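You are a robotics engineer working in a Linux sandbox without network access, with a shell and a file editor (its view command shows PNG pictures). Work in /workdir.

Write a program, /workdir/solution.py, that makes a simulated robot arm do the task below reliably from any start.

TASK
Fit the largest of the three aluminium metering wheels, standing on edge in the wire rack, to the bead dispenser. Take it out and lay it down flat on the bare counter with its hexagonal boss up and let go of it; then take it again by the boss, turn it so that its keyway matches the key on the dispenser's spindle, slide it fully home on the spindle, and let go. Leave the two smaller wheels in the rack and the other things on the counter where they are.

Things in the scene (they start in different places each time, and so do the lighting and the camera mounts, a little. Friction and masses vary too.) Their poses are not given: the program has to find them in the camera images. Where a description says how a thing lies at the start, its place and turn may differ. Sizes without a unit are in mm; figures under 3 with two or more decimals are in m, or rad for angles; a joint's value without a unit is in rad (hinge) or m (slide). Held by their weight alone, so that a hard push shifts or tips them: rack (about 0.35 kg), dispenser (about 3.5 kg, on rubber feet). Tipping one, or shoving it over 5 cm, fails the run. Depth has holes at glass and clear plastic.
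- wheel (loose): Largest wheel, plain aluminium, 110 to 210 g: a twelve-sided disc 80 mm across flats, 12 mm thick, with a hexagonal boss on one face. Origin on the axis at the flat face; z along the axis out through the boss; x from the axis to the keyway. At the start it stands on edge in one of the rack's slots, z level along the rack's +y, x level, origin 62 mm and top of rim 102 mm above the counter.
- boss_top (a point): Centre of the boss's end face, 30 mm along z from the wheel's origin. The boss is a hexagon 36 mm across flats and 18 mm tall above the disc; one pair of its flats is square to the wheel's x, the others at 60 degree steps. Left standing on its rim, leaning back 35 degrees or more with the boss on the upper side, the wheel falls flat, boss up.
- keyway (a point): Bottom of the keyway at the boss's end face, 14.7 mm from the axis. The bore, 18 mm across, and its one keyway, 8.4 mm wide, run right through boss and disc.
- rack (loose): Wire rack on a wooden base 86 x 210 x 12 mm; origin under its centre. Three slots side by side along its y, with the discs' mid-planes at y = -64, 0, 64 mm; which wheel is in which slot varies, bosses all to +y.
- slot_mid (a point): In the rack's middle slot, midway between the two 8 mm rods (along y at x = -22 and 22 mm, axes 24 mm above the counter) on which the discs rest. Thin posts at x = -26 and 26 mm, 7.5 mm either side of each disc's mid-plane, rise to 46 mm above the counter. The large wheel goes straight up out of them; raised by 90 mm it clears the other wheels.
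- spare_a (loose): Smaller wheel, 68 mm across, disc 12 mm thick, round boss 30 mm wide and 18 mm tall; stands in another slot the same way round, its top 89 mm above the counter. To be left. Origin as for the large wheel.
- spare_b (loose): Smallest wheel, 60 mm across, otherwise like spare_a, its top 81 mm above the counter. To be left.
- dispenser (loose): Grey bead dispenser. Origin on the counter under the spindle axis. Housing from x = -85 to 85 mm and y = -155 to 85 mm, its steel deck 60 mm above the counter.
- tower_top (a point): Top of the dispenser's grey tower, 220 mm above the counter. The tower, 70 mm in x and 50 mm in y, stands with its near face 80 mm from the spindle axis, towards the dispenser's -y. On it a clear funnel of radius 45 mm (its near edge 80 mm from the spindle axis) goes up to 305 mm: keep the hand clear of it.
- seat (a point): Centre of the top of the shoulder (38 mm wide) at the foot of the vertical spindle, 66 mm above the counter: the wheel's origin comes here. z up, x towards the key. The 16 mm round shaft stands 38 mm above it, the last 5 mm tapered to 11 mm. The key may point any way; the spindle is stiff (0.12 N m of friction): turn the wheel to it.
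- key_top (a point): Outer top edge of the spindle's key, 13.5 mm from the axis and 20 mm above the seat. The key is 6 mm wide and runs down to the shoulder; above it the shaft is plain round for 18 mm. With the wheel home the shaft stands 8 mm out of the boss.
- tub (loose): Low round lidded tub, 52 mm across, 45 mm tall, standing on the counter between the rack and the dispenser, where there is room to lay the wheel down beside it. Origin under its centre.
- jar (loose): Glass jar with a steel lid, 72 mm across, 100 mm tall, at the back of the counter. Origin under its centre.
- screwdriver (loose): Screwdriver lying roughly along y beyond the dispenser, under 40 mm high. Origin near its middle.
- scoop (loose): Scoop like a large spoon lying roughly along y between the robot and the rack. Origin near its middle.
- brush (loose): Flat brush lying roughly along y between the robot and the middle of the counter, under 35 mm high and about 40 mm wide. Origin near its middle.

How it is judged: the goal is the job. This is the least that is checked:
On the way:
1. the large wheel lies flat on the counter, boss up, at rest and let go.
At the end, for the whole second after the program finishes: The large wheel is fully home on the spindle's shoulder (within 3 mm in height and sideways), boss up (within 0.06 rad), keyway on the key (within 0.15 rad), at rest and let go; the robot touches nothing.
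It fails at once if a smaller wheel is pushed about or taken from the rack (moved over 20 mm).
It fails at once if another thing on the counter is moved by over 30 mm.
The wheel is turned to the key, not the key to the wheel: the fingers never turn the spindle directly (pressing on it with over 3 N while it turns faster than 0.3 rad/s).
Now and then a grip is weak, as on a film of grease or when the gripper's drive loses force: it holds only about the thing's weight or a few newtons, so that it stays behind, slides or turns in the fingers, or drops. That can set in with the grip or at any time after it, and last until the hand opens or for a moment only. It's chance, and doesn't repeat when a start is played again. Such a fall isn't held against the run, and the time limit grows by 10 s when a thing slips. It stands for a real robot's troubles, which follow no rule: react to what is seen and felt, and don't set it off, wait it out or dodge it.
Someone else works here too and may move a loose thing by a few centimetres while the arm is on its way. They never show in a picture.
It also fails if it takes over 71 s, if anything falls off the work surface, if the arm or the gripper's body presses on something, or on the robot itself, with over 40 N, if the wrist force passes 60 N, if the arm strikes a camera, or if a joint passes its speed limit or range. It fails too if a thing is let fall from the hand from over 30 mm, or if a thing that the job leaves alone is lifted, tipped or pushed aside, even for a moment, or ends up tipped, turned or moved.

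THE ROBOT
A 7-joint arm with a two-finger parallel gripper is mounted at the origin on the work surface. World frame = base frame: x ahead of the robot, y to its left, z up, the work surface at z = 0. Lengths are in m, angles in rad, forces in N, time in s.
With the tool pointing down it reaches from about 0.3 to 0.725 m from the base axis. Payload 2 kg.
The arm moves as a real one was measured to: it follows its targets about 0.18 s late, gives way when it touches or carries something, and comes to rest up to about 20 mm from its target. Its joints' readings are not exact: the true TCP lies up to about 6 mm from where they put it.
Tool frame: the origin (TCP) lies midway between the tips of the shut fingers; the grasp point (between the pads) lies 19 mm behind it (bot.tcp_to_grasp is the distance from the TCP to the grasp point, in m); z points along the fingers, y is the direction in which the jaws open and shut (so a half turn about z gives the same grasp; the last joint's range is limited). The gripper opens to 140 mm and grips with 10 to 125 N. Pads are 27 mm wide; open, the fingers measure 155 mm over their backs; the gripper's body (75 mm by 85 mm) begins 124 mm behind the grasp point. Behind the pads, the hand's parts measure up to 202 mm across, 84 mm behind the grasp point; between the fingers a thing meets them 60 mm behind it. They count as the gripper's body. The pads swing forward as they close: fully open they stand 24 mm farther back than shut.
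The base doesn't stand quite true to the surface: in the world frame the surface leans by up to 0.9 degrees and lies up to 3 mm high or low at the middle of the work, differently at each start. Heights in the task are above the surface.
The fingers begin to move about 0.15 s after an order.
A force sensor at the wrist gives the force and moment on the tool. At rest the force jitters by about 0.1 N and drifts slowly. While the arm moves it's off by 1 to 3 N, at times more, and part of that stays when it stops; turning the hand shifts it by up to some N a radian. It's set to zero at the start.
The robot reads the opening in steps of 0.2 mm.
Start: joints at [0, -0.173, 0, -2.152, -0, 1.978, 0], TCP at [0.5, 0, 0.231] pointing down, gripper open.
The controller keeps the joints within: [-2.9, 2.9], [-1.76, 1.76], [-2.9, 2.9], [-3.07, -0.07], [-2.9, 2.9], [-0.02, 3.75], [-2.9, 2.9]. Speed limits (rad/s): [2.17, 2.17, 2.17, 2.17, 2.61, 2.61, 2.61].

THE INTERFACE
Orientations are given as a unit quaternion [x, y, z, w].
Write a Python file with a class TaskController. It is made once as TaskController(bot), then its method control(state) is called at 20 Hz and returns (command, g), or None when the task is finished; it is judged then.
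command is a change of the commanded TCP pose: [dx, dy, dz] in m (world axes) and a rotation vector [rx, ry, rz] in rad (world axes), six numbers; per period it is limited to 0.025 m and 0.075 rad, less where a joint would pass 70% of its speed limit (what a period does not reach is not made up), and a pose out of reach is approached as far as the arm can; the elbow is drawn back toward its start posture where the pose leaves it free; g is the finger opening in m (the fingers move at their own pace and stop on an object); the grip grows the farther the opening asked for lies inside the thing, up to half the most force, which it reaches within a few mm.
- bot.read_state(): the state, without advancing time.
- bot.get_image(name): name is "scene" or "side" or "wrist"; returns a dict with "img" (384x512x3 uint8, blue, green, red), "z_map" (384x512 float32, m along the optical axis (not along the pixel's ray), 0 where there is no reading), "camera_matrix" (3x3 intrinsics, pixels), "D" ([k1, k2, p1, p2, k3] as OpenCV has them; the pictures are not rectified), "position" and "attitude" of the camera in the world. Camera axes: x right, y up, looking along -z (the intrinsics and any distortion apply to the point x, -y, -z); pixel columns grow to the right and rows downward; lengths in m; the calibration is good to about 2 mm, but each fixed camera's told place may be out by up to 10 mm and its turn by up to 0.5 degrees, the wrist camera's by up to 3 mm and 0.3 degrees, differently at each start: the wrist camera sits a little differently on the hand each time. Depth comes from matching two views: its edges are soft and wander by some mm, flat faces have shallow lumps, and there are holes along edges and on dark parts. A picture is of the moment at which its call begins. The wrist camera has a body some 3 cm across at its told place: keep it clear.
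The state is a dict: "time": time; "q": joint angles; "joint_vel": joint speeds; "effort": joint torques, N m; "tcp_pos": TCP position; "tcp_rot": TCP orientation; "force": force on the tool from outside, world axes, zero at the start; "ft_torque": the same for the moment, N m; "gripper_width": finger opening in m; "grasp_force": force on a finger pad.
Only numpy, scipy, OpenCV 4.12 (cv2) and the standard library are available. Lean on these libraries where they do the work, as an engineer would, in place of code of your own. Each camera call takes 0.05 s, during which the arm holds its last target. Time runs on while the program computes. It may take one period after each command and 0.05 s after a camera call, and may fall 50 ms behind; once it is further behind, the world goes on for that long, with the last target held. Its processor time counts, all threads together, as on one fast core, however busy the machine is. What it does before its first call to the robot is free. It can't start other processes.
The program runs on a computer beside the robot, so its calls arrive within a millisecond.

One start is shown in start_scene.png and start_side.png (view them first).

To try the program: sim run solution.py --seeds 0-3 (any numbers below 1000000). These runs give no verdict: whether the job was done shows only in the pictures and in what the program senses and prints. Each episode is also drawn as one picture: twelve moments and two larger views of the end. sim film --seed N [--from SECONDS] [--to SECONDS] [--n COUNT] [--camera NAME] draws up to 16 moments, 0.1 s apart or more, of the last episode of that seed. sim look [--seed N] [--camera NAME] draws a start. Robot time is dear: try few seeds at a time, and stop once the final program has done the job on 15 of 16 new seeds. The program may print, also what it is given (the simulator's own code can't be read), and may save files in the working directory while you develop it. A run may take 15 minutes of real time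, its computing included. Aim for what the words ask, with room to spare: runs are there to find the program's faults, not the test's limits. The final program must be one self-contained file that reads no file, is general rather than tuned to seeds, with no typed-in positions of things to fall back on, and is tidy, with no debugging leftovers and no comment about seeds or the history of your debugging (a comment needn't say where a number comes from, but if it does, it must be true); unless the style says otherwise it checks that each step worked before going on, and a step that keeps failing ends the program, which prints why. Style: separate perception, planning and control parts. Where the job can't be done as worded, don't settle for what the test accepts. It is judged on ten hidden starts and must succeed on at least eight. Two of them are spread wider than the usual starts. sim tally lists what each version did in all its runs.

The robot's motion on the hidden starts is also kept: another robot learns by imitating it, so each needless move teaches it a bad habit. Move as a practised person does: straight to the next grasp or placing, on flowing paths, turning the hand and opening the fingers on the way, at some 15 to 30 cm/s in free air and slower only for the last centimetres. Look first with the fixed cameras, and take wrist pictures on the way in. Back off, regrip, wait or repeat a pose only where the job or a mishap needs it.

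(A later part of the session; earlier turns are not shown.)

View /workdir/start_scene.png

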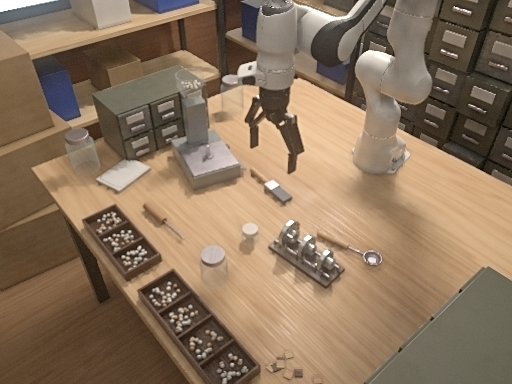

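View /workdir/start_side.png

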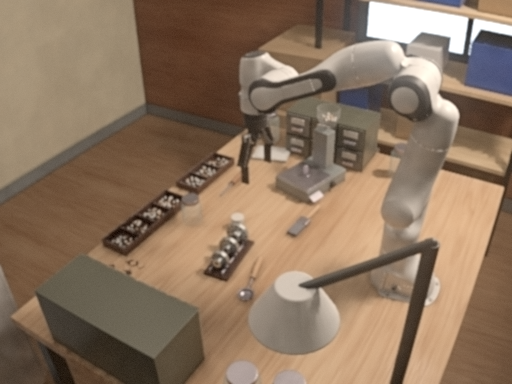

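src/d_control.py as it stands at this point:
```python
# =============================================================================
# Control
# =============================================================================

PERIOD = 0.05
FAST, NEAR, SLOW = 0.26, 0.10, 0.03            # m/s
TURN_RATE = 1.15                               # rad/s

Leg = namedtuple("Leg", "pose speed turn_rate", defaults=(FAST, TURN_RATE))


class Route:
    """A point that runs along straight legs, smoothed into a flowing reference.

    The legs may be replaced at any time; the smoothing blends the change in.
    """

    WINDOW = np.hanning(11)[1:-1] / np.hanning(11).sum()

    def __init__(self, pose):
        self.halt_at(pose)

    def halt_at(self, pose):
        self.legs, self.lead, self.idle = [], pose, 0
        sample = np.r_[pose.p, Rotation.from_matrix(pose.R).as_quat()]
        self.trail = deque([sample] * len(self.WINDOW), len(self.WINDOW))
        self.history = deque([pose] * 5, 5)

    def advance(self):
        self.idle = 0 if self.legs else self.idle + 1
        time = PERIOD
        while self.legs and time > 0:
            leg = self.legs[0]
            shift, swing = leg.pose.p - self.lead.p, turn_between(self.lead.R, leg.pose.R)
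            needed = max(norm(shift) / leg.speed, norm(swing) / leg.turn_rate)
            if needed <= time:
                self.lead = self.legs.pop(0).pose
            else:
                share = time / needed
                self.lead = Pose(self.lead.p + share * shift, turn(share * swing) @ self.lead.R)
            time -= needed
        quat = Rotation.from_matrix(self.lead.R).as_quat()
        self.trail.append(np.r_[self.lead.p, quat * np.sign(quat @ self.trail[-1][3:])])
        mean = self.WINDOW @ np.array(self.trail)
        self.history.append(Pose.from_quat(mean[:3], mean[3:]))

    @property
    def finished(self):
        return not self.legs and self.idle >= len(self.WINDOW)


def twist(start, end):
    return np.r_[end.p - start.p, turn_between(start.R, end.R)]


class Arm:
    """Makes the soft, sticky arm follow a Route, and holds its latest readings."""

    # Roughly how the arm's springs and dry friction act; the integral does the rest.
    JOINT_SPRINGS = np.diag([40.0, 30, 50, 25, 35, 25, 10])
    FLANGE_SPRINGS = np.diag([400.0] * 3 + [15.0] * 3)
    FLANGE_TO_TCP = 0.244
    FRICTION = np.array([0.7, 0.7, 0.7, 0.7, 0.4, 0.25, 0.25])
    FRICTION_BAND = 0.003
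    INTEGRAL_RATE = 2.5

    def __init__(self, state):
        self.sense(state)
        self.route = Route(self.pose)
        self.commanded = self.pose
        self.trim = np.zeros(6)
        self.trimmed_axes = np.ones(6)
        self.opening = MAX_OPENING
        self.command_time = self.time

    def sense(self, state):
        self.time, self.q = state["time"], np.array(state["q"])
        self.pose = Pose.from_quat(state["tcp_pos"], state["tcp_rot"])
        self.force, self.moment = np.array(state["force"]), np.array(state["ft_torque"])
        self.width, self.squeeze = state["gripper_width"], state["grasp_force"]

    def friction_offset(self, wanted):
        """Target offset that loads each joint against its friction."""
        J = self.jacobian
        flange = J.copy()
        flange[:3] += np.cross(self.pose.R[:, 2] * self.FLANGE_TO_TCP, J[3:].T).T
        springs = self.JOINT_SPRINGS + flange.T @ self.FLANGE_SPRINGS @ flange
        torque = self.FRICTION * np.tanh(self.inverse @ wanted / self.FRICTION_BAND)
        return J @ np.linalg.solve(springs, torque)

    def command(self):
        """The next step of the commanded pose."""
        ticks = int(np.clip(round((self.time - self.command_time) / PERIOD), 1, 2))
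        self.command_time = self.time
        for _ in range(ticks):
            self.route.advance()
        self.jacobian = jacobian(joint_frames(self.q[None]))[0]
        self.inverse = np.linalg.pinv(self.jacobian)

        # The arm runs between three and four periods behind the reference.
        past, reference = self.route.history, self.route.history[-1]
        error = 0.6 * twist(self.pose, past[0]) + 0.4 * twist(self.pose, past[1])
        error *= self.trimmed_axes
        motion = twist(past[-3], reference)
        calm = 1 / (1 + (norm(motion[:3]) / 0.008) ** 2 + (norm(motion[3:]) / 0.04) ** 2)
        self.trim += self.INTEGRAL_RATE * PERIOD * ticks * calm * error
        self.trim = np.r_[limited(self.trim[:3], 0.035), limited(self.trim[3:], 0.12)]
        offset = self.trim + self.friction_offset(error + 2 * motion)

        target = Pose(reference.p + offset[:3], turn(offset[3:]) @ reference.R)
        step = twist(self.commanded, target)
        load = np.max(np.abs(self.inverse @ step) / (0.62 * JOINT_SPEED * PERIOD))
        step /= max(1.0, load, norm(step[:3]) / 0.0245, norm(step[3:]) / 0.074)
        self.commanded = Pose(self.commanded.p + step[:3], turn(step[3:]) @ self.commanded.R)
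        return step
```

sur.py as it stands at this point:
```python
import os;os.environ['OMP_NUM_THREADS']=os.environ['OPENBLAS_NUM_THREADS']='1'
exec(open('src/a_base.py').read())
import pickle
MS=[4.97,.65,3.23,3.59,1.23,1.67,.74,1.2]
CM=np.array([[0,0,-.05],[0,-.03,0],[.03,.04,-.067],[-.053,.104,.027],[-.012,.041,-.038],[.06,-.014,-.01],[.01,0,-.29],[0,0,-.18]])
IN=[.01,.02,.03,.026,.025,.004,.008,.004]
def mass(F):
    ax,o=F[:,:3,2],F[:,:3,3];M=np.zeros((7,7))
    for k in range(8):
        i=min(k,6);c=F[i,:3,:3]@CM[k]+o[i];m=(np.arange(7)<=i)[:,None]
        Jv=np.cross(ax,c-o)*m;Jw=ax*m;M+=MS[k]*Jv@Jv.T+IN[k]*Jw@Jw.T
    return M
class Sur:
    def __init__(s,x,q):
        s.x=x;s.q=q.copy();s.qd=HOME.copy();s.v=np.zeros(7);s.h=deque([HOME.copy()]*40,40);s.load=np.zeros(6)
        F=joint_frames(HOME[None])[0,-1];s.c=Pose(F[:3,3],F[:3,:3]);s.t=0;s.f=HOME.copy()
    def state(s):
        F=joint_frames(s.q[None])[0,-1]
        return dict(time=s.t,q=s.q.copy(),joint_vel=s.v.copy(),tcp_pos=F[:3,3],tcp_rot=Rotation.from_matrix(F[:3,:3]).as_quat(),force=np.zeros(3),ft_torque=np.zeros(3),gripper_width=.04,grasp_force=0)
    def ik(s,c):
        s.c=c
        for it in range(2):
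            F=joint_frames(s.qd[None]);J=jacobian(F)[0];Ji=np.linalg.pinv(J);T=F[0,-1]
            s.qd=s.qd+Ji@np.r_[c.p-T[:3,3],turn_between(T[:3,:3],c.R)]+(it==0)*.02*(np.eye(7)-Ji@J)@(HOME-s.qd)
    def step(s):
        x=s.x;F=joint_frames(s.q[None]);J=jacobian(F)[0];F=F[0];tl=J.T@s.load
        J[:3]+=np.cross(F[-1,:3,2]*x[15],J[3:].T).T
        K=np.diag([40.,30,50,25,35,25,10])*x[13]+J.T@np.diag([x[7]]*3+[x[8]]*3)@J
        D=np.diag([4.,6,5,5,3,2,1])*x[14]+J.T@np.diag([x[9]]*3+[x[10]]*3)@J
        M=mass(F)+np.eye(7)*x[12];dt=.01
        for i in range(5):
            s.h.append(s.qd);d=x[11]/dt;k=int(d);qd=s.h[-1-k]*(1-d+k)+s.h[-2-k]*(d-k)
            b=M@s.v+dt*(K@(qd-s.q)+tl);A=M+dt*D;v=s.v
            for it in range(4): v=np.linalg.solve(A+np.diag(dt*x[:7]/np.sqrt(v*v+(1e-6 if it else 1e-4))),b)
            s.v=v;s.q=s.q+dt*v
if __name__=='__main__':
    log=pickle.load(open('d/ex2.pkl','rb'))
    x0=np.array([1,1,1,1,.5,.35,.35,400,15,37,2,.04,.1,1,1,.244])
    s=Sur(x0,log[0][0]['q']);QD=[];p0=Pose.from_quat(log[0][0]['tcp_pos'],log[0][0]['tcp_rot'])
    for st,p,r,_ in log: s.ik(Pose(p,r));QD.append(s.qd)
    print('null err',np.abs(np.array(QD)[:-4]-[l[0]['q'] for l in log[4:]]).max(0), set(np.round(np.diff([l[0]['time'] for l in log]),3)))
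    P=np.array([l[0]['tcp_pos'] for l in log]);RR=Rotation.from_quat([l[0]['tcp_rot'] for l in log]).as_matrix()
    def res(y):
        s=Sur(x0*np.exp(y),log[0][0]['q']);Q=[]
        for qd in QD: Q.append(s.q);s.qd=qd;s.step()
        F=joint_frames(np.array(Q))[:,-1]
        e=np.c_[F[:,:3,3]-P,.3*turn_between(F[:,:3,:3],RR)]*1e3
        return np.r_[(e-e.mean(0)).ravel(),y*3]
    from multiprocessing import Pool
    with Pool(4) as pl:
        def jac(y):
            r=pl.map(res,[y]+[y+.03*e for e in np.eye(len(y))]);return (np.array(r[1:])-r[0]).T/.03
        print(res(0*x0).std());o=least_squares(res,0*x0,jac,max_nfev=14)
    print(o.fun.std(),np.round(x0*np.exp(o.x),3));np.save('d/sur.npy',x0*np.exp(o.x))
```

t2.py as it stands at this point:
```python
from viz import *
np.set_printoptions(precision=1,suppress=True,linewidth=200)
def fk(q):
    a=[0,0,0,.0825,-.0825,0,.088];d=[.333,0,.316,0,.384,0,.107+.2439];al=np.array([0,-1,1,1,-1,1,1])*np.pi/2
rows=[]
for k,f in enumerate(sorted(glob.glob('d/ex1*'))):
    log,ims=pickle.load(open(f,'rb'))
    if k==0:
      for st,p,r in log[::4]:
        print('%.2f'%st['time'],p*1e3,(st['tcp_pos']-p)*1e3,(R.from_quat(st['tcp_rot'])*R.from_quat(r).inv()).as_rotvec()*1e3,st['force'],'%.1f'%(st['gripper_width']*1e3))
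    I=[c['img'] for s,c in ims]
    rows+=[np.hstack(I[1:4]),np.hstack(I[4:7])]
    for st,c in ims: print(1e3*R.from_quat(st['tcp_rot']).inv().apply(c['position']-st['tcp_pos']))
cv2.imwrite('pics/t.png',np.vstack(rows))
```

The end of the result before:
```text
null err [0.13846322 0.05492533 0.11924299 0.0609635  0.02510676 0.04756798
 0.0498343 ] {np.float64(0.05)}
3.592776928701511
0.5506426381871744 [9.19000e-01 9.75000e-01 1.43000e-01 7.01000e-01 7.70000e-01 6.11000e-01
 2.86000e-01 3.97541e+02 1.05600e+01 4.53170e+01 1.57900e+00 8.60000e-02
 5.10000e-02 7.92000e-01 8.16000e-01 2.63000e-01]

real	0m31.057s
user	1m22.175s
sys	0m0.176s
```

```bash
cd /workdir; python3 - <<'E'
s=open('src/d_control.py').read()
a=s.index('    # Roughly how');b=s.index('    def __init__(self, state)')
s=s[:a]+'''    # Springs and dry friction of the arm, fitted to its recorded motion.
    JOINT_SPRINGS = np.diag([32.0, 24, 40, 20, 28, 20, 8])
    WRIST_SPRINGS = np.diag([400.0] * 3 + [10.5] * 3)
    WRIST_TO_TCP = 0.26
    FRICTION = np.array([0.92, 0.97, 0.15, 0.70, 0.77, 0.61, 0.29])

    FRICTION_BAND = 0.003
    INTEGRAL_RATE = 2.0
    LAG = 3.5                                  # periods
    MOTION_GAIN = 2.0
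    ERROR_GAIN = 0.1
    INERTIA_GAIN = 2.0
    CALM_MOTION = 0.008

'''+s[b:]
s=s.replace('FLANGE_','WRIST_').replace('flange','wrist').replace('deque([pose] * 5, 5)','deque([pose] * 8, 8)')
a=s.index('        # The arm runs between');b=s.index('        target = Pose(reference')
s=s[:a]+'''        past, reference = self.route.history, self.route.history[-1]
        whole, part = int(self.LAG), self.LAG % 1
        error = self.trimmed_axes * ((1 - part) * twist(self.pose, past[-1 - whole])
                                     + part * twist(self.pose, past[-2 - whole]))
        motion = twist(past[-2], reference)
        change = motion - twist(past[-3], past[-2])
        pace = twist(past[-5], reference)
        calm = 1 / (1 + ((norm(pace[:3]) + 0.2 * norm(pace[3:])) / self.CALM_MOTION) ** 2)
        self.trim += self.INTEGRAL_RATE * PERIOD * ticks * calm * error
        self.trim = np.r_[limited(self.trim[:3], 0.035), limited(self.trim[3:], 0.12)]
        offset = (self.trim + self.ERROR_GAIN * error + self.INERTIA_GAIN * change
                  + self.friction_offset(error + self.MOTION_GAIN * motion))

'''+s[b:]
open('src/d_control.py','w').write(s)
E
cat > tune.py <<'E'
from sur import *
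exec(open('src/d_control.py').read())
x=np.load('d/sur.npy');names='FRICTION_BAND INTEGRAL_RATE LAG MOTION_GAIN ERROR_GAIN INERTIA_GAIN CALM_MOTION'.split()
p0=np.array([.004,1.5,3.3,3,.3,2,.015,1.])
def trial(y,fs=1,load=0,show=False):
    p=p0*np.exp(y);xx=x.copy();xx[:7]*=fs;s=Sur(xx,HOME);s.load[2]=-load;a=Arm(s.state())
    for n,v in zip(names,p):setattr(a,n,v)
    a.LAG=min(a.LAG,5.9);a.FRICTION=a.FRICTION*p[-1];cost=[]
    def tick(pic=False):
        if pic:s.step();s.t+=.05
        a.sense(s.state());c=a.command();s.ik(Pose(s.c.p+c[:3],turn(c[3:])@s.c.R));s.step();s.t+=.05
    r=turn(X*-.6)@turn(Z*1.5)@HAND_DOWN
    for legs in([Leg(Pose([.5,.25,.14],r)),Leg(Pose([.5,.25,.06],r),NEAR)],[Leg(Pose([.5,.25,.16],r),.15)],[Leg(Pose([.56,-.15,.16],HAND_DOWN))],[Leg(Pose([.50,-.2,.16],HAND_DOWN),NEAR)],[Leg(Pose([.5,-.2,.12],HAND_DOWN),SLOW)]):
        g=legs[-1].pose;a.route.legs=legs;i=0;E=[];lat=[]
        while not a.route.finished:
            i+=1;tick(i%6==0 and len(a.route.legs)>0 and a.route.legs[0].speed>SLOW)
            if norm((a.route.history[-5].p-g.p)[:2])<1e-4:lat.append(norm((a.pose.p-g.p)[:2])*1e3)
        for i in range(16):
            tick();e=twist(g,a.pose)*1e3;E.append(norm(e[:3])+.08*norm(e[3:]))
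        cost.append(np.mean(np.r_[E[1:],lat]**2))
        if show:print(np.round(E[::2],1),np.round(lat[::3],1))
    return np.sqrt(cost).mean()
def f(y):return trial(y,.85)+trial(y,1.15,1.5)
if __name__=='__main__':
    from multiprocessing import Pool
    rng=np.random.default_rng(0);m=np.zeros(8);sg=np.array([.5,.5,.15,.6,.7,.7,.8,.2])
    with Pool(4) as pl:
        for it in range(14):
            Ys=m+sg*rng.normal(size=(32,8));c=np.array(pl.map(f,Ys));b=Ys[np.argsort(c)[:8]];sg=.6*sg+.4*np.sqrt(((b-m)**2).mean(0));m=b.mean(0)
    print(c.min(),dict(zip(names+['f'],np.round(p0*np.exp(m),4))));trial(m,show=True)
E
time python3 tune.py
```

```text
2.989902876905939 {'FRICTION_BAND': np.float64(0.0019), 'INTEGRAL_RATE': np.float64(1.0832), 'LAG': np.float64(3.7115), 'MOTION_GAIN': np.float64(7.2875), 'ERROR_GAIN': np.float64(0.2961), 'INERTIA_GAIN': np.float64(3.6908), 'CALM_MOTION': np.float64(0.0038), 'f': np.float64(1.02)}
[1.3 1.6 1.9 1.9 1.4 0.9 0.8 0.9] [1.8 1.1 2.8 1.9 0.2]
[0.6 2.3 2.4 1.3 0.8 0.6 0.3 0.2] [0.7 1.2 1.2 1.1 1.  1.2 1. ]
[5.7 1.8 2.4 1.1 2.8 3.2 1.7 0.5] []
[1.6 0.9 1.1 1.3 1.5 1.3 1.  0.8] []
[0.3 0.2 0.2 0.2 0.2 0.2 0.2 0.2] [0.6 0.6 0.3 0.3 0.2 0.3 0.3 0.3 0.3 0.3 0.3 0.2]

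real	2m18.117s
user	8m45.938s
sys	0m0.282s
```

```bash
cd /workdir; python3 - <<'E'
s=open('src/d_control.py').read()
a=s.index('    FRICTION_BAND =');b=s.index('    def __init__(self, state)')
s=s[:a]+'''    LAG = 3.7               # periods by which the arm follows its reference
    FRICTION_BAND = 0.002   # rad of wanted joint motion for full friction compensation
    MOTION_GAIN = 7.0       # periods of reference motion counted as wanted motion
    INERTIA_GAIN = 3.5      # feed-forward of the reference's second difference
    ERROR_GAIN = 0.3
    INTEGRAL_RATE = 1.1     # 1/s
    CALM_MOTION = 0.005     # m in four periods at which the integral rate is halved

'''+s[b:]
s=s.replace('''error = self.trimmed_axes * ((1 - part) * twist(self.pose, past[-1 - whole])
                                     + part * twist(self.pose, past[-2 - whole]))''','''error = ((1 - part) * twist(self.pose, past[-1 - whole])
                 + part * twist(self.pose, past[-2 - whole]))''').replace('calm * error','calm * error * self.trimmed_axes')
open('src/d_control.py','w').write(s)
E
cat > src/b_percep.py <<'E'
# =============================================================================
# Perception: shapes, as signed distances in each thing's own frame
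# =============================================================================

def polygon(points, sides, radius):
    sector = 2 * np.pi / sides
    x, y = points[..., 0], points[..., 1]
    return np.hypot(x, y) * np.cos((np.arctan2(y, x) + sector / 2) % sector - sector / 2) - radius


def circle(points, radius):
    return np.hypot(points[..., 0], points[..., 1]) - radius


def rectangle(points, length, width, centre=(0, 0)):
    return np.maximum(np.abs(points[..., 0] - centre[0]) - length / 2,
                      np.abs(points[..., 1] - centre[1]) - width / 2)


def prism(outline, points, bottom, top):
    along = np.maximum(bottom - points[..., 2], points[..., 2] - top)
    return np.where((outline > 0) & (along > 0), np.hypot(outline, along),
                    np.maximum(outline, along))


def wheel_shape(p):
    return np.minimum(prism(polygon(p, 12, DISC_RADIUS), p, 0, DISC_TOP),
                      prism(polygon(p, 6, BOSS_RADIUS), p, 0, BOSS_TOP))


def in_slot(slot, height=AXLE_HEIGHT):
    """Pose in the rack of a wheel that stands in the slot at y = slot."""
    return Pose([0, slot - DISC_TOP / 2, height], np.c_[X, -Z, Y])


def rack_shape(slot):
    """The rack with the large wheel in a slot and an average spare in the others."""
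    radius, height = np.mean(SPARES, 0)
    large = in_slot(slot)
    spares = [in_slot(other, height) for other in SLOTS if other != slot]

    def shape(p):
        parts = [prism(rectangle(p, *RACK_BASE[:2]), p, 0, RACK_BASE[2]),
                 wheel_shape(large.local(p))]
        for spare in spares:
            s = spare.local(p)
            parts += [prism(circle(s, radius), s, 0, DISC_TOP),
                      prism(circle(s, 0.015), s, 0, BOSS_TOP)]
        return np.min(parts, 0)
    return shape


def dispenser_shape(p):
    return np.min([prism(rectangle(p, 0.170, 0.240, (0, -0.035)), p, 0, DECK_HEIGHT),
                   prism(rectangle(p, 0.070, 0.050, (0, -0.105)), p, 0, TOWER_TOP),
                   prism(circle(p - FUNNEL_Y * Y, FUNNEL_RADIUS), p, TOWER_TOP, FUNNEL_TOP)], 0)


def ring(count, phase=0.0):
    angles = phase + 2 * np.pi * np.arange(count) / count
    return np.c_[np.cos(angles), np.sin(angles), np.zeros(count)]


def wheel_surface():
    """Points spread over the wheel, away from its edges, and their normals."""
    patches = [(ring(count) * radius + Z * height, np.tile(normal, (count, 1)))
               for count, radius, height, normal in (
                   (24, 0.037, 0, -Z), (18, 0.027, 0, -Z), (12, 0.018, 0, -Z),
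                   (24, 0.037, DISC_TOP, Z), (18, 0.026, DISC_TOP, Z), (12, 0.015, BOSS_TOP, Z))]
    patches += [(ring(24) * DISC_RADIUS + Z * DISC_TOP / 2, ring(24)),
                (ring(18) * BOSS_RADIUS + Z * (DISC_TOP + BOSS_TOP) / 2, ring(18))]
    return [np.vstack(part) for part in zip(*patches)]


WHEEL_POINTS, WHEEL_NORMALS = wheel_surface()


# =============================================================================
# Perception: pictures
# =============================================================================

class Camera:
    """Turns one camera's pictures into Views."""

    def __init__(self, picture):
        self.matrix, self.distortion = picture["camera_matrix"], np.array(picture["D"])
        rows, columns = picture["z_map"].shape
        pixels = np.dstack(np.meshgrid(np.arange(columns), np.arange(rows))).astype(np.float32)
        flat = cv2.undistortPoints(pixels.reshape(-1, 1, 2), self.matrix, self.distortion)
        self.rays = np.dstack([flat.reshape(rows, columns, 2), np.ones((rows, columns))])
        self.correction = Pose()


class View:
    """One picture, with x right, y down and z ahead in its pose."""

    def __init__(self, camera, picture, hand, opening):
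        self.camera, self.hand, self.opening = camera, hand, opening
        self.image, self.depth = picture["img"], picture["z_map"]
        self.told = (Pose.from_quat(picture["position"], picture["attitude"])
                     @ Pose(R=np.diag([1, -1, -1])))

    @property
    def pose(self):
        return self.told @ self.camera.correction

    def project(self, points):
        local = self.pose.local(np.atleast_2d(points))
        pixels = cv2.projectPoints(local, np.zeros(3), np.zeros(3),
                                   self.camera.matrix, self.camera.distortion)[0]
        return pixels[:, 0], local[:, 2]

    def points(self, window, usable=None):
        """World points of a window of pixels, without those on the fingers."""
        depth = self.depth[window]
        keep = depth > 0 if usable is None else usable[window]
        points = self.pose.apply(self.camera.rays[window][keep] * depth[keep, None])
        x, y, z = self.hand.local(points).T
        z = z + pad_setback(self.opening)
        outward = np.abs(y) - self.opening / 2
        on_pad = (np.abs(x) < 0.017) & (z < 0.003) & (outward > -0.002) & (outward < 0.03)
        on_links = (np.abs(x) < 0.05) & (z < -0.06) & (np.abs(y) < 0.11)
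        return points[~(on_pad | on_links)]

    def cloud(self, step):
        """Points of the whole picture, without those smeared across depth edges."""
        kernel = np.ones((3, 3), np.uint8)
        nearest = cv2.erode(np.where(self.depth > 0, self.depth, np.float32(9)), kernel)
        usable = (self.depth > 0) & (cv2.dilate(self.depth, kernel) < 1.035 * nearest)
        return self.points(np.s_[::step, ::step], usable)

    def around(self, centre, radius, count):
        """About count points, at any depth, from where a ball appears in the picture."""
        (pixel,), (distance,) = self.project(centre)
        if distance < 0.1:
            return np.zeros((0, 3))
        half = 1.1 * radius * self.camera.matrix[0, 0] / distance
        step = max(1, round(2 * half / np.sqrt(count)))
        (left, top), (right, bottom) = np.clip([pixel - half, pixel + half], 0, 1e4).astype(int)
        return self.points(np.s_[top:bottom:step, left:right:step])


def wrist_correction(view):
    """Shift of the wrist camera that puts the open pads' outlines where they are seen."""
    tip, half = -pad_setback(view.opening), view.opening / 2
    edge, outside = [], []
    for side in (-1, 1):
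        for start, end, outward in (
                ((-0.011, half, tip), (0.011, half, tip), Z),
                ((PAD_HALF_WIDTH, half, tip - 0.003), (PAD_HALF_WIDTH, half, tip - 0.03), X),
                ((-PAD_HALF_WIDTH, half + 0.001, tip), (-PAD_HALF_WIDTH, half + 0.005, tip), -X)):
            edge.append(np.linspace(start, end, 12) * [1, side, 1])
            outside.append(np.tile(outward, (12, 1)))
    edge, outside = np.vstack(edge), np.vstack(outside)
    reach = np.where(outside[:, 2:] > 0, 0.0015, 0.0005)
    probes = view.hand.apply(np.vstack([edge + reach * outside, edge - reach * outside]))
    grey = cv2.GaussianBlur(np.log(view.image.mean(2) + 10), (0, 0), 0.7)

    def dullness(shift):
        pixels = view.project(probes - view.pose.R @ shift)[0]
        bright, dark = ndimage.map_coordinates(grey, pixels.T[::-1], order=1).reshape(2, -1)
        return -np.tanh(2 * (bright - dark)).mean()

    span = np.linspace(-0.004, 0.004, 11)
    start = min((np.array([x, y, z]) for x in span for y in span for z in span[2::3]), key=dullness)
    simplex = start + 0.0006 * np.vstack([np.zeros(3), np.eye(3)])
    return Pose(minimize(dullness, start, method="Nelder-Mead",
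                         options={"initial_simplex": simplex, "xatol": 3e-5}).x)


# =============================================================================
# Perception: fitting
# =============================================================================

def fit_plane(points, frame, bands):
    """The frame moved along its z and tilted so that its xy plane lies on the points."""
    local = frame.local(points)
    design, plane = np.c_[local[:, :2], np.ones(len(local))], np.zeros(3)
    for band in bands:
        near = np.abs(local[:, 2] - design @ plane) < band
        if near.sum() < 30:
            break
        plane = np.linalg.lstsq(design[near], local[near, 2], rcond=None)[0]
    return frame @ Pose(Z * plane[2], turn([plane[1], -plane[0], 0]))


def stand_on(plane, xy, yaw=0.0):
    """A frame that stands upright on a plane."""
    normal = plane.R[:, 2]
    height = plane.p[2] - (xy[:2] - plane.p[:2]) @ normal[:2] / normal[2]
    return Pose([xy[0], xy[1], height], plane.R).spun(yaw - plane.yaw)


def fit_shape(points, pose, shape, axes, scale, steps=8):
    """Fit a shape's pose along some of its six axes; also returns the points it explains."""
    def moved(values):
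        change = np.zeros(6)
        change[list(axes)] = values
        return pose @ Pose(change[:3] * 0.01, turn(change[3:] * 0.2))

    if len(points) < 20:
        return pose, 0.0
    fit = least_squares(lambda values: shape(moved(values).local(points)) / scale,
                        np.zeros(len(axes)), loss="cauchy", max_nfev=steps, xtol=0.01)
    return moved(fit.x), np.sum(1 / (1 + fit.fun ** 2))


def cut_by_face(view, pose, points, height, tolerance):
    """Where the points' sight lines cross a face's plane, and whether they end (+1) or pass (-1)."""
    eye, local = pose.local(view.pose.p), pose.local(points)
    local = local[local[:, 2] < height + tolerance]
    crossing = eye + (local - eye) * (height - eye[2]) / (local[:, 2:] - eye[2])
    return crossing, np.where(local[:, 2] > height - tolerance, 1.0, -1.0)


def fit_outlines(view, pose, points, faces):
    """Slide and spin a pose until its faces (height, tolerance, outline) end where seen to."""
    cuts = []
    for height, tolerance, outline in faces:
        crossing, ends = cut_by_face(view, pose, points, height, tolerance)
        near = np.abs(outline(crossing)) < 0.005
        cuts.append((crossing[near], ends[near], outline))

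    def change(values):
        return Pose([values[0] * 0.002, values[1] * 0.002, 0]).spun(values[2] * 0.1)

    def misfit(values):
        frame = change(values)
        return np.concatenate([1 + np.tanh(ends * outline(frame.local(crossing)) / 0.0015)
                               for crossing, ends, outline in cuts] + [0.1 * values])

    return pose @ change(least_squares(misfit, np.zeros(3), max_nfev=8, xtol=0.01).x)


def thinned(points, count):
    return points[::len(points) // count + 1]


def heaps(points, radius, least):
    """Centres of the densest heaps of points, seen from above, densest first."""
    points = thinned(points, 600)
    while len(points) >= least:
        counts = cKDTree(points[:, :2]).query_ball_point(points[:, :2], radius, return_length=True)
        if counts.max() < least:
            return
        distance = norm(points[:, :2] - points[counts.argmax(), :2])
        yield points[distance < 1.3 * radius].mean(0)
        points = points[distance > 2 * radius]


# =============================================================================
# Perception: counter, rack and dispenser
# =============================================================================

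def find_counter(view, guess):
    points = view.cloud(6)
    points = points[(norm(points[:, :2]) < 0.85) & (points[:, 0] > 0.15)]
    return fit_plane(points, guess, (0.03, 0.015, 0.008, 0.005, 0.003))


def level_camera(view, counter):
    """Correct a fixed camera's tilt and height so that it agrees about the counter."""
    seen = find_counter(view, counter)
    rise = seen.local(view.pose.p)[2] - counter.local(view.pose.p)[2]
    swing = turn(np.cross(seen.R[:, 2], counter.R[:, 2]))
    return view.told.inv() @ Pose(view.pose.p + Z * rise, swing @ view.pose.R)


class HeightMap:
    """Height above the counter of everything but the robot; NaN where never seen."""

    CELL, CORNER, SHAPE = 0.01, np.array([-0.2, -0.9]), (115, 180)

    def __init__(self, counter):
        self.counter = counter
        self.height = np.full(self.SHAPE, np.nan)
        self.xy = self.CORNER + self.CELL * (np.dstack(np.indices(self.SHAPE)) + 0.5)

    def survey(self, view, spheres):
        """The heights that one view shows."""
        points = view.cloud(1 if view.pose.p[2] > 0.8 else 3)
        cells = np.floor((points[:, :2] - self.CORNER) / self.CELL).astype(int)
        keep = np.all((cells >= 0) & (cells < self.SHAPE), 1) & (norm(points[:, :2]) > 0.2)
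        points, cells = points[keep], cells[keep]
        heights = find_counter(view, self.counter).local(points)[:, 2]
        raised = np.flatnonzero(heights > 0.03)
        distance, nearest = cKDTree(spheres[0]).query(points[raised])
        heights[raised[distance < spheres[1][nearest] + 0.06]] = -np.inf
        grid = np.full(self.SHAPE, -np.inf)
        np.maximum.at(grid.ravel(), np.ravel_multi_index(cells.T, self.SHAPE), heights)
        return np.where(grid > -0.02, grid, np.nan)

    def update(self, view, spheres):
        fresh = self.survey(view, spheres)
        self.height = np.where(np.isnan(fresh), self.height, fresh)

    def novelties(self, view, spheres):
        """Points that stand higher in a view than anything known about them."""
        fresh = self.survey(view, spheres)
        known = ndimage.maximum_filter(np.nan_to_num(self.height), 3)
        new = (fresh > known + 0.007) & (fresh < 0.17) & (norm(self.xy) < 0.85)
        return np.c_[self.xy[new], fresh[new]]

    def find_block(self, size, low, high):
        """Frame of the free-standing block that best fits a size and a range of heights."""
        reachable = (norm(self.xy) < 0.85) & (self.xy[..., 0] > 0.2)
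        block = ((self.height > low) & (self.height < high)).astype(np.float32)
        inner = block - (self.height < 0.006) - (self.height >= high)
        outer = (self.height > low).astype(np.float32)
        span = self.CELL * np.arange(-20, 21)
        patch = np.dstack([*np.meshgrid(span, span, indexing="ij"), np.zeros((41, 41))])
        yaws, scores = np.radians(np.arange(-90, 90, 7.5)), []
        for yaw in yaws:
            outline = rectangle(patch @ turn(Z * yaw), *size)
            border = (outline > 0.015) & (outline < 0.04)
            scores.append(reachable * (cv2.filter2D(inner, -1, np.float32(outline < 0))
                                       - cv2.filter2D(outer, -1, np.float32(border))))
        best, row, column = np.unravel_index(np.argmax(scores), np.shape(scores))
        return stand_on(self.counter, self.xy[row, column], yaws[best])


def standing_points(view, frame, size, top, count):
    """Points of a view that stand above a rectangle of the counter."""
    points = view.around(frame.p + Z * 0.05, max(size) / 2 + 0.04, 8 * count)
    local = frame.local(points)
    return thinned(points[prism(rectangle(local, *size), local, 0.008, top) < 0], count)


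Rack = namedtuple("Rack", "pose slot")
ON_COUNTER = (0, 1, 5)


def find_rack(view, heights):
    block = heights.find_block((0.07, 0.17), 0.04, 0.125)
    points = standing_points(view, block, (0.13, 0.26), 0.12, 700)
    fits = [(*fit_shape(points, block.spun(flip), rack_shape(slot), ON_COUNTER, 0.004), slot)
            for flip in (0, np.pi) for slot in SLOTS]
    pose, _, slot = max(fits, key=lambda fit: fit[1])
    return Rack(pose, slot)


def find_dispenser(view, heights):
    block = heights.find_block((0.17, 0.22), 0.04, 0.08)
    points = standing_points(view, block, (0.32, 0.32), TOWER_TOP, 700)
    starts = [block.spun(quarter * np.pi / 2) @ Pose(Y * 0.025) for quarter in range(4)]
    fits = [fit_shape(points, start, dispenser_shape, ON_COUNTER, 0.006, 14) for start in starts]
    return max(fits, key=lambda fit: fit[1])[0]


# =============================================================================
# Perception: the wheel
# =============================================================================

def wheel_support(view, pose):
    """Shares of the wheel's near side that a view confirms and that it sees through."""
    points = pose.apply(WHEEL_POINTS)
    sight = view.pose.p - points
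    facing = np.maximum(0, np.sum(sight * (WHEEL_NORMALS @ pose.R.T), 1) / norm(sight))
    pixels, distance = view.project(points)
    depth = ndimage.map_coordinates(view.depth, pixels.T[::-1], order=0)
    gap = np.where(depth > 0, (depth - distance) * facing, -1)
    return facing @ (np.abs(gap) < 0.003) / facing.sum(), facing @ (gap > 0.005) / facing.sum()


def confirmed(view, pose):
    seen, missing = wheel_support(view, pose)
    return seen > 0.4 and missing < 0.12


def track_rack(view, rack, counter):
    """The rack and its large wheel from a wrist view, or None if not seen well."""
    frame = stand_on(counter, rack.pose.p, rack.pose.yaw)
    near = standing_points(view, frame, (0.19, 0.30), 0.115, 4000)
    crowns = near[frame.local(near)[:, 2] > AXLE_HEIGHT + DISC_RADIUS - 0.008]
    for crown, _ in zip(heaps(crowns, 0.022, 8), range(3)):
        fits = []
        for slot in SLOTS:
            start = stand_on(counter, crown, frame.yaw) @ Pose(-Y * slot)
            fits.append((np.sum(np.abs(rack_shape(slot)(start.local(near))) < 0.006), slot, start))
        _, slot, start = max(fits, key=lambda fit: fit[0])
        shape = rack_shape(slot)
        points = thinned(near[shape(start.local(near)) < 0.02], 500)
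        pose, _ = fit_shape(points, start, shape, ON_COUNTER, 0.002)
        wheel = refit_wheel(view, pose @ in_slot(slot), (0, 1, 2), 0.005)
        if confirmed(view, wheel):
            return Rack(pose, slot), wheel
    return None


def refit_wheel(view, pose, axes=range(6), reach=0.008):
    points = view.around(pose.apply(Z * DISC_TOP), 0.055, 2500)
    points = thinned(points[wheel_shape(pose.local(points)) < reach], 700)
    return fit_shape(points, pose, wheel_shape, axes, 0.0015)[0]


def fit_boss_side(view, pose):
    """Exact pose, with x towards the keyway, of a wheel seen from above its boss; or None."""
    points = view.around(pose.apply(Z * DISC_TOP), 0.05, 30000)
    disc = pose @ Pose(Z * DISC_TOP)
    on_disc = np.abs(circle(disc.local(points), 0.031)) < 0.006
    pose = fit_plane(points[on_disc], disc, (0.006, 0.003, 0.002)) @ Pose(-Z * DISC_TOP)

    crossing, ends = cut_by_face(view, pose, points, BOSS_TOP, 0.005)
    rim = np.abs(circle(crossing, 0.0195)) < 0.003
    corners = ends[rim] @ np.exp(6j * np.arctan2(crossing[rim, 1], crossing[rim, 0]))
    pose = fit_outlines(view, pose.spun(np.angle(-corners) / 6), points[::2], (
        (DISC_TOP, 0.005, lambda p: polygon(p, 12, DISC_RADIUS)),
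        (BOSS_TOP, 0.005, lambda p: polygon(p, 6, BOSS_RADIUS))))

    crossing, ends = cut_by_face(view, pose, points, BOSS_TOP, 0.003)
    spins, openness = np.arange(6) * np.pi / 3, []
    for spin in spins:
        inside = rectangle(crossing @ turn(Z * spin), KEYWAY_REACH - BORE_RADIUS - 0.002,
                           KEYWAY_WIDTH - 0.002, ((KEYWAY_REACH + BORE_RADIUS) / 2, 0)) < 0
        openness.append(np.sum(ends[inside] < 0) / (inside.sum() + 4))
    second, best = np.sort(openness)[-2:]
    pose = pose.spun(spins[np.argmax(openness)])
    return pose if best - second > 0.25 and confirmed(view, pose) else None


def track_boss_up(view, pose):
    """A wheel that lies boss up within some centimetres of a pose, or None."""
    points = pose.local(view.around(pose.p, 0.1, 9000))
    tops = points[(np.abs(points[:, 2] - BOSS_TOP) < 0.007) & (circle(points, 0.09) < 0)]
    for centre, _ in zip(heaps(tops, 0.024, 25), range(2)):
        start = refit_wheel(view, pose @ Pose(centre - Z * BOSS_TOP), (0, 1, 2), 0.005)
        found = fit_boss_side(view, start)
        if found:
            return found
    return None


def search_wheel(view, place, floor):
    """The wheel lying any way up near a place, or None. floor(points) marks what it lies on."""
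    points = view.around(place, 0.075, 6000)
    points = thinned(points[(norm((points - place)[:, :2]) < 0.06) & ~floor(points)], 250)
    if len(points) < 30:
        return None
    swings = [0 * X, np.pi * X, *(ring(8) * np.pi / 2), *(ring(4) * 0.7), *(ring(4) * 2.4)]
    starts = [Pose(np.median(points, 0), turn(swing)) @ Pose(-Z * DISC_TOP) for swing in swings]

    def merit(pose):
        seen, missing = wheel_support(view, pose)
        return seen - 2 * missing

    best = max((fit_shape(points, start.shifted(-Z * 0.008), wheel_shape, range(5), 0.004, 12)[0]
                for start in starts), key=merit)
    best = max((fit_shape(points, best.spun(spin), wheel_shape, range(6), 0.0015)
                for spin in np.arange(4) * np.pi / 12), key=lambda fit: fit[1])[0]
    if best.tilt > 2.6:
        back = Pose(R=HAND_DOWN)
        best = fit_outlines(view, best @ back, view.around(best.p, 0.05, 20000),
                            [(0, 0.005, lambda p: polygon(p, 12, DISC_RADIUS))]) @ back
    return best if confirmed(view, best) else None


# =============================================================================
# Perception: the spindle and its key
# =============================================================================

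KEY_ANGLES = np.radians(np.arange(0, 360, 3))


def find_seat(view, guess):
    """Frame of the seat, unturned, within some centimetres of a guess; or None."""
    points = view.around(guess.p, 0.09, 14000)
    points = points[circle(guess.local(points), 0.09) < 0]
    step = Pose(Z * (SEAT_HEIGHT - DECK_HEIGHT))
    level = fit_plane(points[::4], guess @ step.inv(), (0.012, 0.005, 0.003, 0.0015)) @ step
    local = level.local(points)
    tall = local[local[:, 2] > SHAFT_TOP + 0.008]
    for tip, _ in zip(heaps(local[np.abs(local[:, 2] - SHAFT_TOP) < 0.005], 0.009, 8), range(4)):
        if np.sum(circle(tall - tip, 0.02) < 0) > 5:
            continue
        seat = level @ Pose(tip * [1, 1, 0])
        close = view.around(seat.apply(Z * 0.015), 0.034, 10000)
        seat = Pose(fit_outlines(view, seat, close, (
            (0, 0.003, lambda p: circle(p, SHOULDER_RADIUS)),
            (SHAFT_TOP - TAPER, 0.008, lambda p: circle(p, SHAFT_RADIUS)))).p, seat.R)
        close = seat.local(close)
        shoulder = close[(np.abs(circle(close, 0.014)) < 0.003) & (close[:, 2] < 0.003)]
        if len(shoulder) > 60 and abs(np.median(shoulder[:, 2])) < 0.002:
            return seat
    return None


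def key_evidence(view, seat):
    """For each of KEY_ANGLES, the volume (mm^3) of depth misfit that a key there explains."""
    points = seat.local(view.around(seat.apply(Z * KEY_TOP / 2), 0.022, 10000))
    eye = seat.local(view.pose.p)
    slope = (eye[:2] - points[:, :2]) / (eye[2] - points[:, 2:])
    foot = points[:, :2] - slope * points[:, 2:]
    near = norm(foot + slope * KEY_TOP / 2) < KEY_REACH + 0.001 + norm(slope) * KEY_TOP / 2
    seen, slope, foot = points[near, 2], slope[near], foot[near]

    # Height at which each sight line, foot + slope * z, meets the spindle without a key.
    a, b = np.sum(slope ** 2, 1) + 1e-12, np.sum(foot * slope, 1)
    root = np.sqrt(np.maximum(0, b ** 2 - a * (norm(foot) ** 2 - SHAFT_RADIUS ** 2)))
    enter, leave = np.minimum((root - b) / a, SHAFT_TOP - TAPER), (-root - b) / a
    plain = np.where(norm(foot) < SHOULDER_RADIUS, 0, DECK_HEIGHT - SEAT_HEIGHT)
    plain = np.where(enter > np.maximum(leave, 0), enter, plain)

    enter, leave = KEY_TOP, 0.0
    for phase, low, high in ((0, 0, KEY_REACH), (np.pi / 2, -KEY_WIDTH / 2, KEY_WIDTH / 2)):
        axis = ring(len(KEY_ANGLES), phase)[:, :2]
        offset, rate = axis @ foot.T, axis @ slope.T + 1e-12
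        first, second = (low - offset) / rate, (high - offset) / rate
        enter = np.minimum(enter, np.maximum(first, second))
        leave = np.maximum(leave, np.minimum(first, second))
    keyed = np.where(enter > leave, np.maximum(enter, plain), plain)
    pixel_area = (norm(eye) / view.camera.matrix[0, 0]) ** 2
    gain = np.abs(seen - plain) - np.abs(seen - keyed)
    return 1e9 * pixel_area * gain[:, seen < KEY_TOP + 0.004].sum(1)


class Spindle:
    """What the wrist views have shown of the spindle's place and of its key."""

    def __init__(self, dispenser):
        self.dispenser_yaw = dispenser.yaw
        self.seat = (dispenser @ Pose(Z * SEAT_HEIGHT)).spun(-dispenser.yaw)
        self.distant = np.zeros(len(KEY_ANGLES))
        self.close = []                        # (seat, evidence) of views from overhead

    @property
    def dispenser(self):
        return self.seat.spun(self.dispenser_yaw) @ Pose(-Z * SEAT_HEIGHT)

    def observe(self, view):
        seat = find_seat(view, self.seat)
        if seat is None:
            return
        if norm(seat.p - self.seat.p) > 0.006:
            self.look_afresh()
        eye, evidence = seat.local(view.pose.p), key_evidence(view, seat)
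        if norm(eye[:2]) < 0.17 * eye[2] and eye[2] < 0.34:
            self.close.append((seat, evidence))
            seat = Pose(np.mean([seen.p for seen, _ in self.close[-3:]], 0), seat.R)
        else:
            self.distant += evidence
        self.seat = seat

    def look_afresh(self):
        if self.close:
            self.distant, self.close = self.evidence(), []

    def evidence(self):
        total = sum(evidence for _, evidence in self.close) if self.close else self.distant
        return ndimage.gaussian_filter1d(total, 2, mode="wrap")

    def key_chances(self):
        evidence = self.evidence()
        chances = np.exp((evidence - evidence.max()) / (60 + 0.05 * np.ptp(evidence)))
        return chances / chances.sum()

    def key_angle(self):
        chances = self.key_chances()
        near = np.abs(wrap(KEY_ANGLES - KEY_ANGLES[chances.argmax()])) < 0.5
        return np.angle(chances[near] @ np.exp(1j * KEY_ANGLES[near]))


E
cat > t5.py <<'E'
import os;os.environ['OPENBLAS_NUM_THREADS']='1'
for f in('a_base','b_percep'):exec(compile(open(f'src/{f}.py').read(),f'src/{f}.py','exec'))
import pickle,glob,time
np.set_printoptions(precision=1,suppress=True,linewidth=200)
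def mk(c,st,cam=None):return View(cam or Camera(c),c,Pose.from_quat(st['tcp_pos'],st['tcp_rot']),st['gripper_width'])
out=[];S=[]
for f in sorted(glob.glob('d/start*')):
    d=pickle.load(open(f,'rb'));st=d['st'];t=[time.time()]
    V={n:mk(d[n],st) for n in('side','scene','wrist')};w=V['wrist'];t+=[time.time()]
    w.camera.correction=wrist_correction(w);t+=[time.time()];counter=find_counter(w,Pose([.5,0,0]));H=HeightMap(counter)
    c,r=robot_spheres(joint_frames(st['q'][None]),.14,w.hand.local(w.pose.p))
    for n,v in V.items():
        if n!='wrist':v.camera.correction=level_camera(v,counter)
        H.update(v,(c[0],r))
    t+=[time.time()];rack=find_rack(V['scene'],H);disp=find_dispenser(V['scene'],H);t+=[time.time()]
    sp=Spindle(disp);p0=sp.seat.p;sp.observe(w);t+=[time.time()];r2=find_rack(V['side'],H)
    print(w.camera.correction.p*1e3,'rack',rack.pose.p*1e3,'%.2f'%rack.pose.yaw,rack.slot,'%.2f'%r2.pose.yaw,r2.slot,'disp',disp.p*1e3,'%.2f'%disp.yaw,(sp.seat.p-p0)*1e3,'key %.0f %.0f %.0f'%(np.degrees(sp.key_angle()),sp.evidence().max(),sp.evidence().min()),np.diff(t)*1e3)
    im=cv2.applyColorMap(np.clip(np.nan_to_num(H.height,nan=-1)/.2*255+25,0,255).astype(np.uint8),cv2.COLORMAP_TURBO);out.append(cv2.resize(im,None,fx=3,fy=3,interpolation=0));S.append((rack,disp,counter))
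cv2.imwrite('pics/t.png',np.vstack([np.hstack(out[i:i+2]) for i in range(0,8,2)]))
for f in sorted(glob.glob('d/ex1*')):
    log,ims=pickle.load(open(f,'rb'));w=mk(ims[0][1],ims[0][0]);w.camera.correction=wrist_correction(w)
    rack,disp,counter=min(S,key=lambda s:norm(s[0].pose.p[:2]+[0,.09]-log[70][1][:2]));sp=Spindle(disp)
    for st,c in ims:
        v=mk(c,st,w.camera);t=time.time();r=track_rack(v,rack,find_counter(v,counter));t=time.time()-t
        if r:print('   rack',r[0].pose.p*1e3,'%.3f'%r[0].pose.yaw,r[0].slot,r[1].p*1e3,(r[0].pose@in_slot(r[0].slot)).local(r[1].p)*1e3,np.array(wheel_support(v,r[1]))*100,t)
        s=find_seat(v,sp.seat)
        if s:
            sp.distant=key_evidence(v,s);print(s.p*1e3,s.R[:2,2]*1e3,s.local(v.pose.p)*1e3,'key %.1f %.0f %.0f'%(np.degrees(sp.key_angle()),sp.evidence().max(),sp.evidence().min()))
E
python3 t5.py
```

View /workdir/pics/t.png

```text
[-1.3 -1.5  1.2] rack [473.1 300.8   2.7] 0.09 -0.064 0.11 -0.064 disp [ 485.2 -187.5    1.6] -0.33 [-1.5  5.4  0.3] key -141 1158 -1230 [ 59.7  32.2  93.8 169.5   7.4]
[-0.5  0.2  2.2] rack [492.2 220.6  -6.2] -0.19 0.064 -0.22 0.064 disp [ 510.3 -218.7   -5.6] -0.34 [-5.4 -0.4  0.4] key 145 298 -1486 [ 45.8  29.8  72.  164.6   7.2]
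[-1.1 -1.8  0. ] rack [522.6 331.6   1.1] 0.11 -0.064 0.17 -0.064 disp [ 538.8 -142.4   -3.6] -0.09 [0. 0. 0.] key -0 0 0 [ 45.5  30.8  74.3 170.    3.4]
[ 1.5 -1.1  0.8] rack [ 607.2 -140.8   -0.2] -1.77 0.0 -1.64 0.0 disp [ 602.6 -184.5   -0. ] -0.17 [0. 0. 0.] key -0 0 0 [ 44.3  29.6  65.1 173.7   2.4]
[-0.2  1.1 -1.4] rack [659.8 138.    0.9] -0.15 0.0 -0.16 0.0 disp [ 610.9 -207.     2.7] 0.14 [0. 0. 0.] key -0 0 0 [ 43.9  31.4  64.8 172.2   2.3]
[-1.3  2.4  0.5] rack [481.  369.2   0.7] -0.25 -0.064 2.94 0.064 disp [ 532.8 -129.5   -4.3] 0.05 [0. 0. 0.] key -0 0 0 [ 41.2  30.5  65.9 173.1  10.3]
[-1.5 -0.5  2.8] rack [ 507.5 -192.7    1.8] -1.58 0.0 -1.52 0.064 disp [ 506.4 -187.9    1.8] 0.08 [-12.5 -48.9   0.4] key -120 729 -1618 [ 43.1  29.8  64.4 168.9   6.2]
[-0.  -0.6  1.8] rack [595.2 174.1   2.9] -0.46 0.064 -0.49 0.064 disp [ 515.4 -279.6   -3.7] -0.24 [0. 0. 0.] key -0 0 0 [ 41.5  30.6  68.4 161.4   0.9]
   rack [473.9 304.7   2.6] 0.080 -0.064 [478.8 234.7  63.9] [-0.1  0.6 -0.1] [73.   1.3] 0.014963388442993164
[ 483.2 -182.6   67.8] [-8.1 -2.3] [-47.4 170.8 382.4] key -140.5 1015 -1193
[ 483.1 -181.1   68.2] [-13.1  -2.2] [-28. 289. 368.] key -142.3 1572 -1938
   rack [471.7 306.2   4.4] 0.068 -0.064 [475.7 235.9  65.7] [ 0.3  0.4 -0.1] [98.3  0. ] 0.013880252838134766
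   rack [469.7 307.1   6.4] 0.094 -0.064 [475.2 236.8  67.6] [0.3 0.2 0.1] [84.8  0. ] 0.016429662704467773
[ 483.8 -182.8   67. ] [-6.6 -0.4] [-10.8  79.6 287.3] key -143.6 606 -1074
[ 484.5 -184.2   66.6] [-6.6  0.6] [-29.7  15.5 286.8] key -149.5 491 -847
[ 484.  -184.7   66.5] [-5.9  1.5] [-43.1 -22.5 285.6] key -148.1 295 -938
[ 484.1 -184.7   66.4] [-6.1  1.9] [-43.5 -23.6 281.5] key -147.5 327 -926
[ 533.7 -150.4   62.6] [-13.5 -10.6] [-69.2 267.8 373.5] key -9.5 1824 -2046
   rack [522.5 323.3   1.4] 0.130 -0.064 [530.6 253.3  62.9] [ 0.1 -0.1  0.1] [97.2  0. ] 0.013641595840454102
[ 531.7 -148.4   62.8] [-17.3 -10.5] [-32.9 436.4 348.7] key -22.5 2126 -2188
   rack [521.8 324.    3.4] 0.119 -0.064 [528.7 253.6  64.8] [-0.1 -0.1 -0. ] [84.1  0. ] 0.015635013580322266
[ 552.1 -159.7   62.7] [-12.1  -9.2] [-53.9  84.  291.1] key -7.1 493 -1103
[ 553.1 -161.1   62.8] [-10.1  -7.8] [-62.  -18.9 286.8] key 1.5 75 -950
[ 553.2 -160.8   62.7] [-9.6 -8.9] [-56.6 -22.  284. ] key 3.3 124 -929
```

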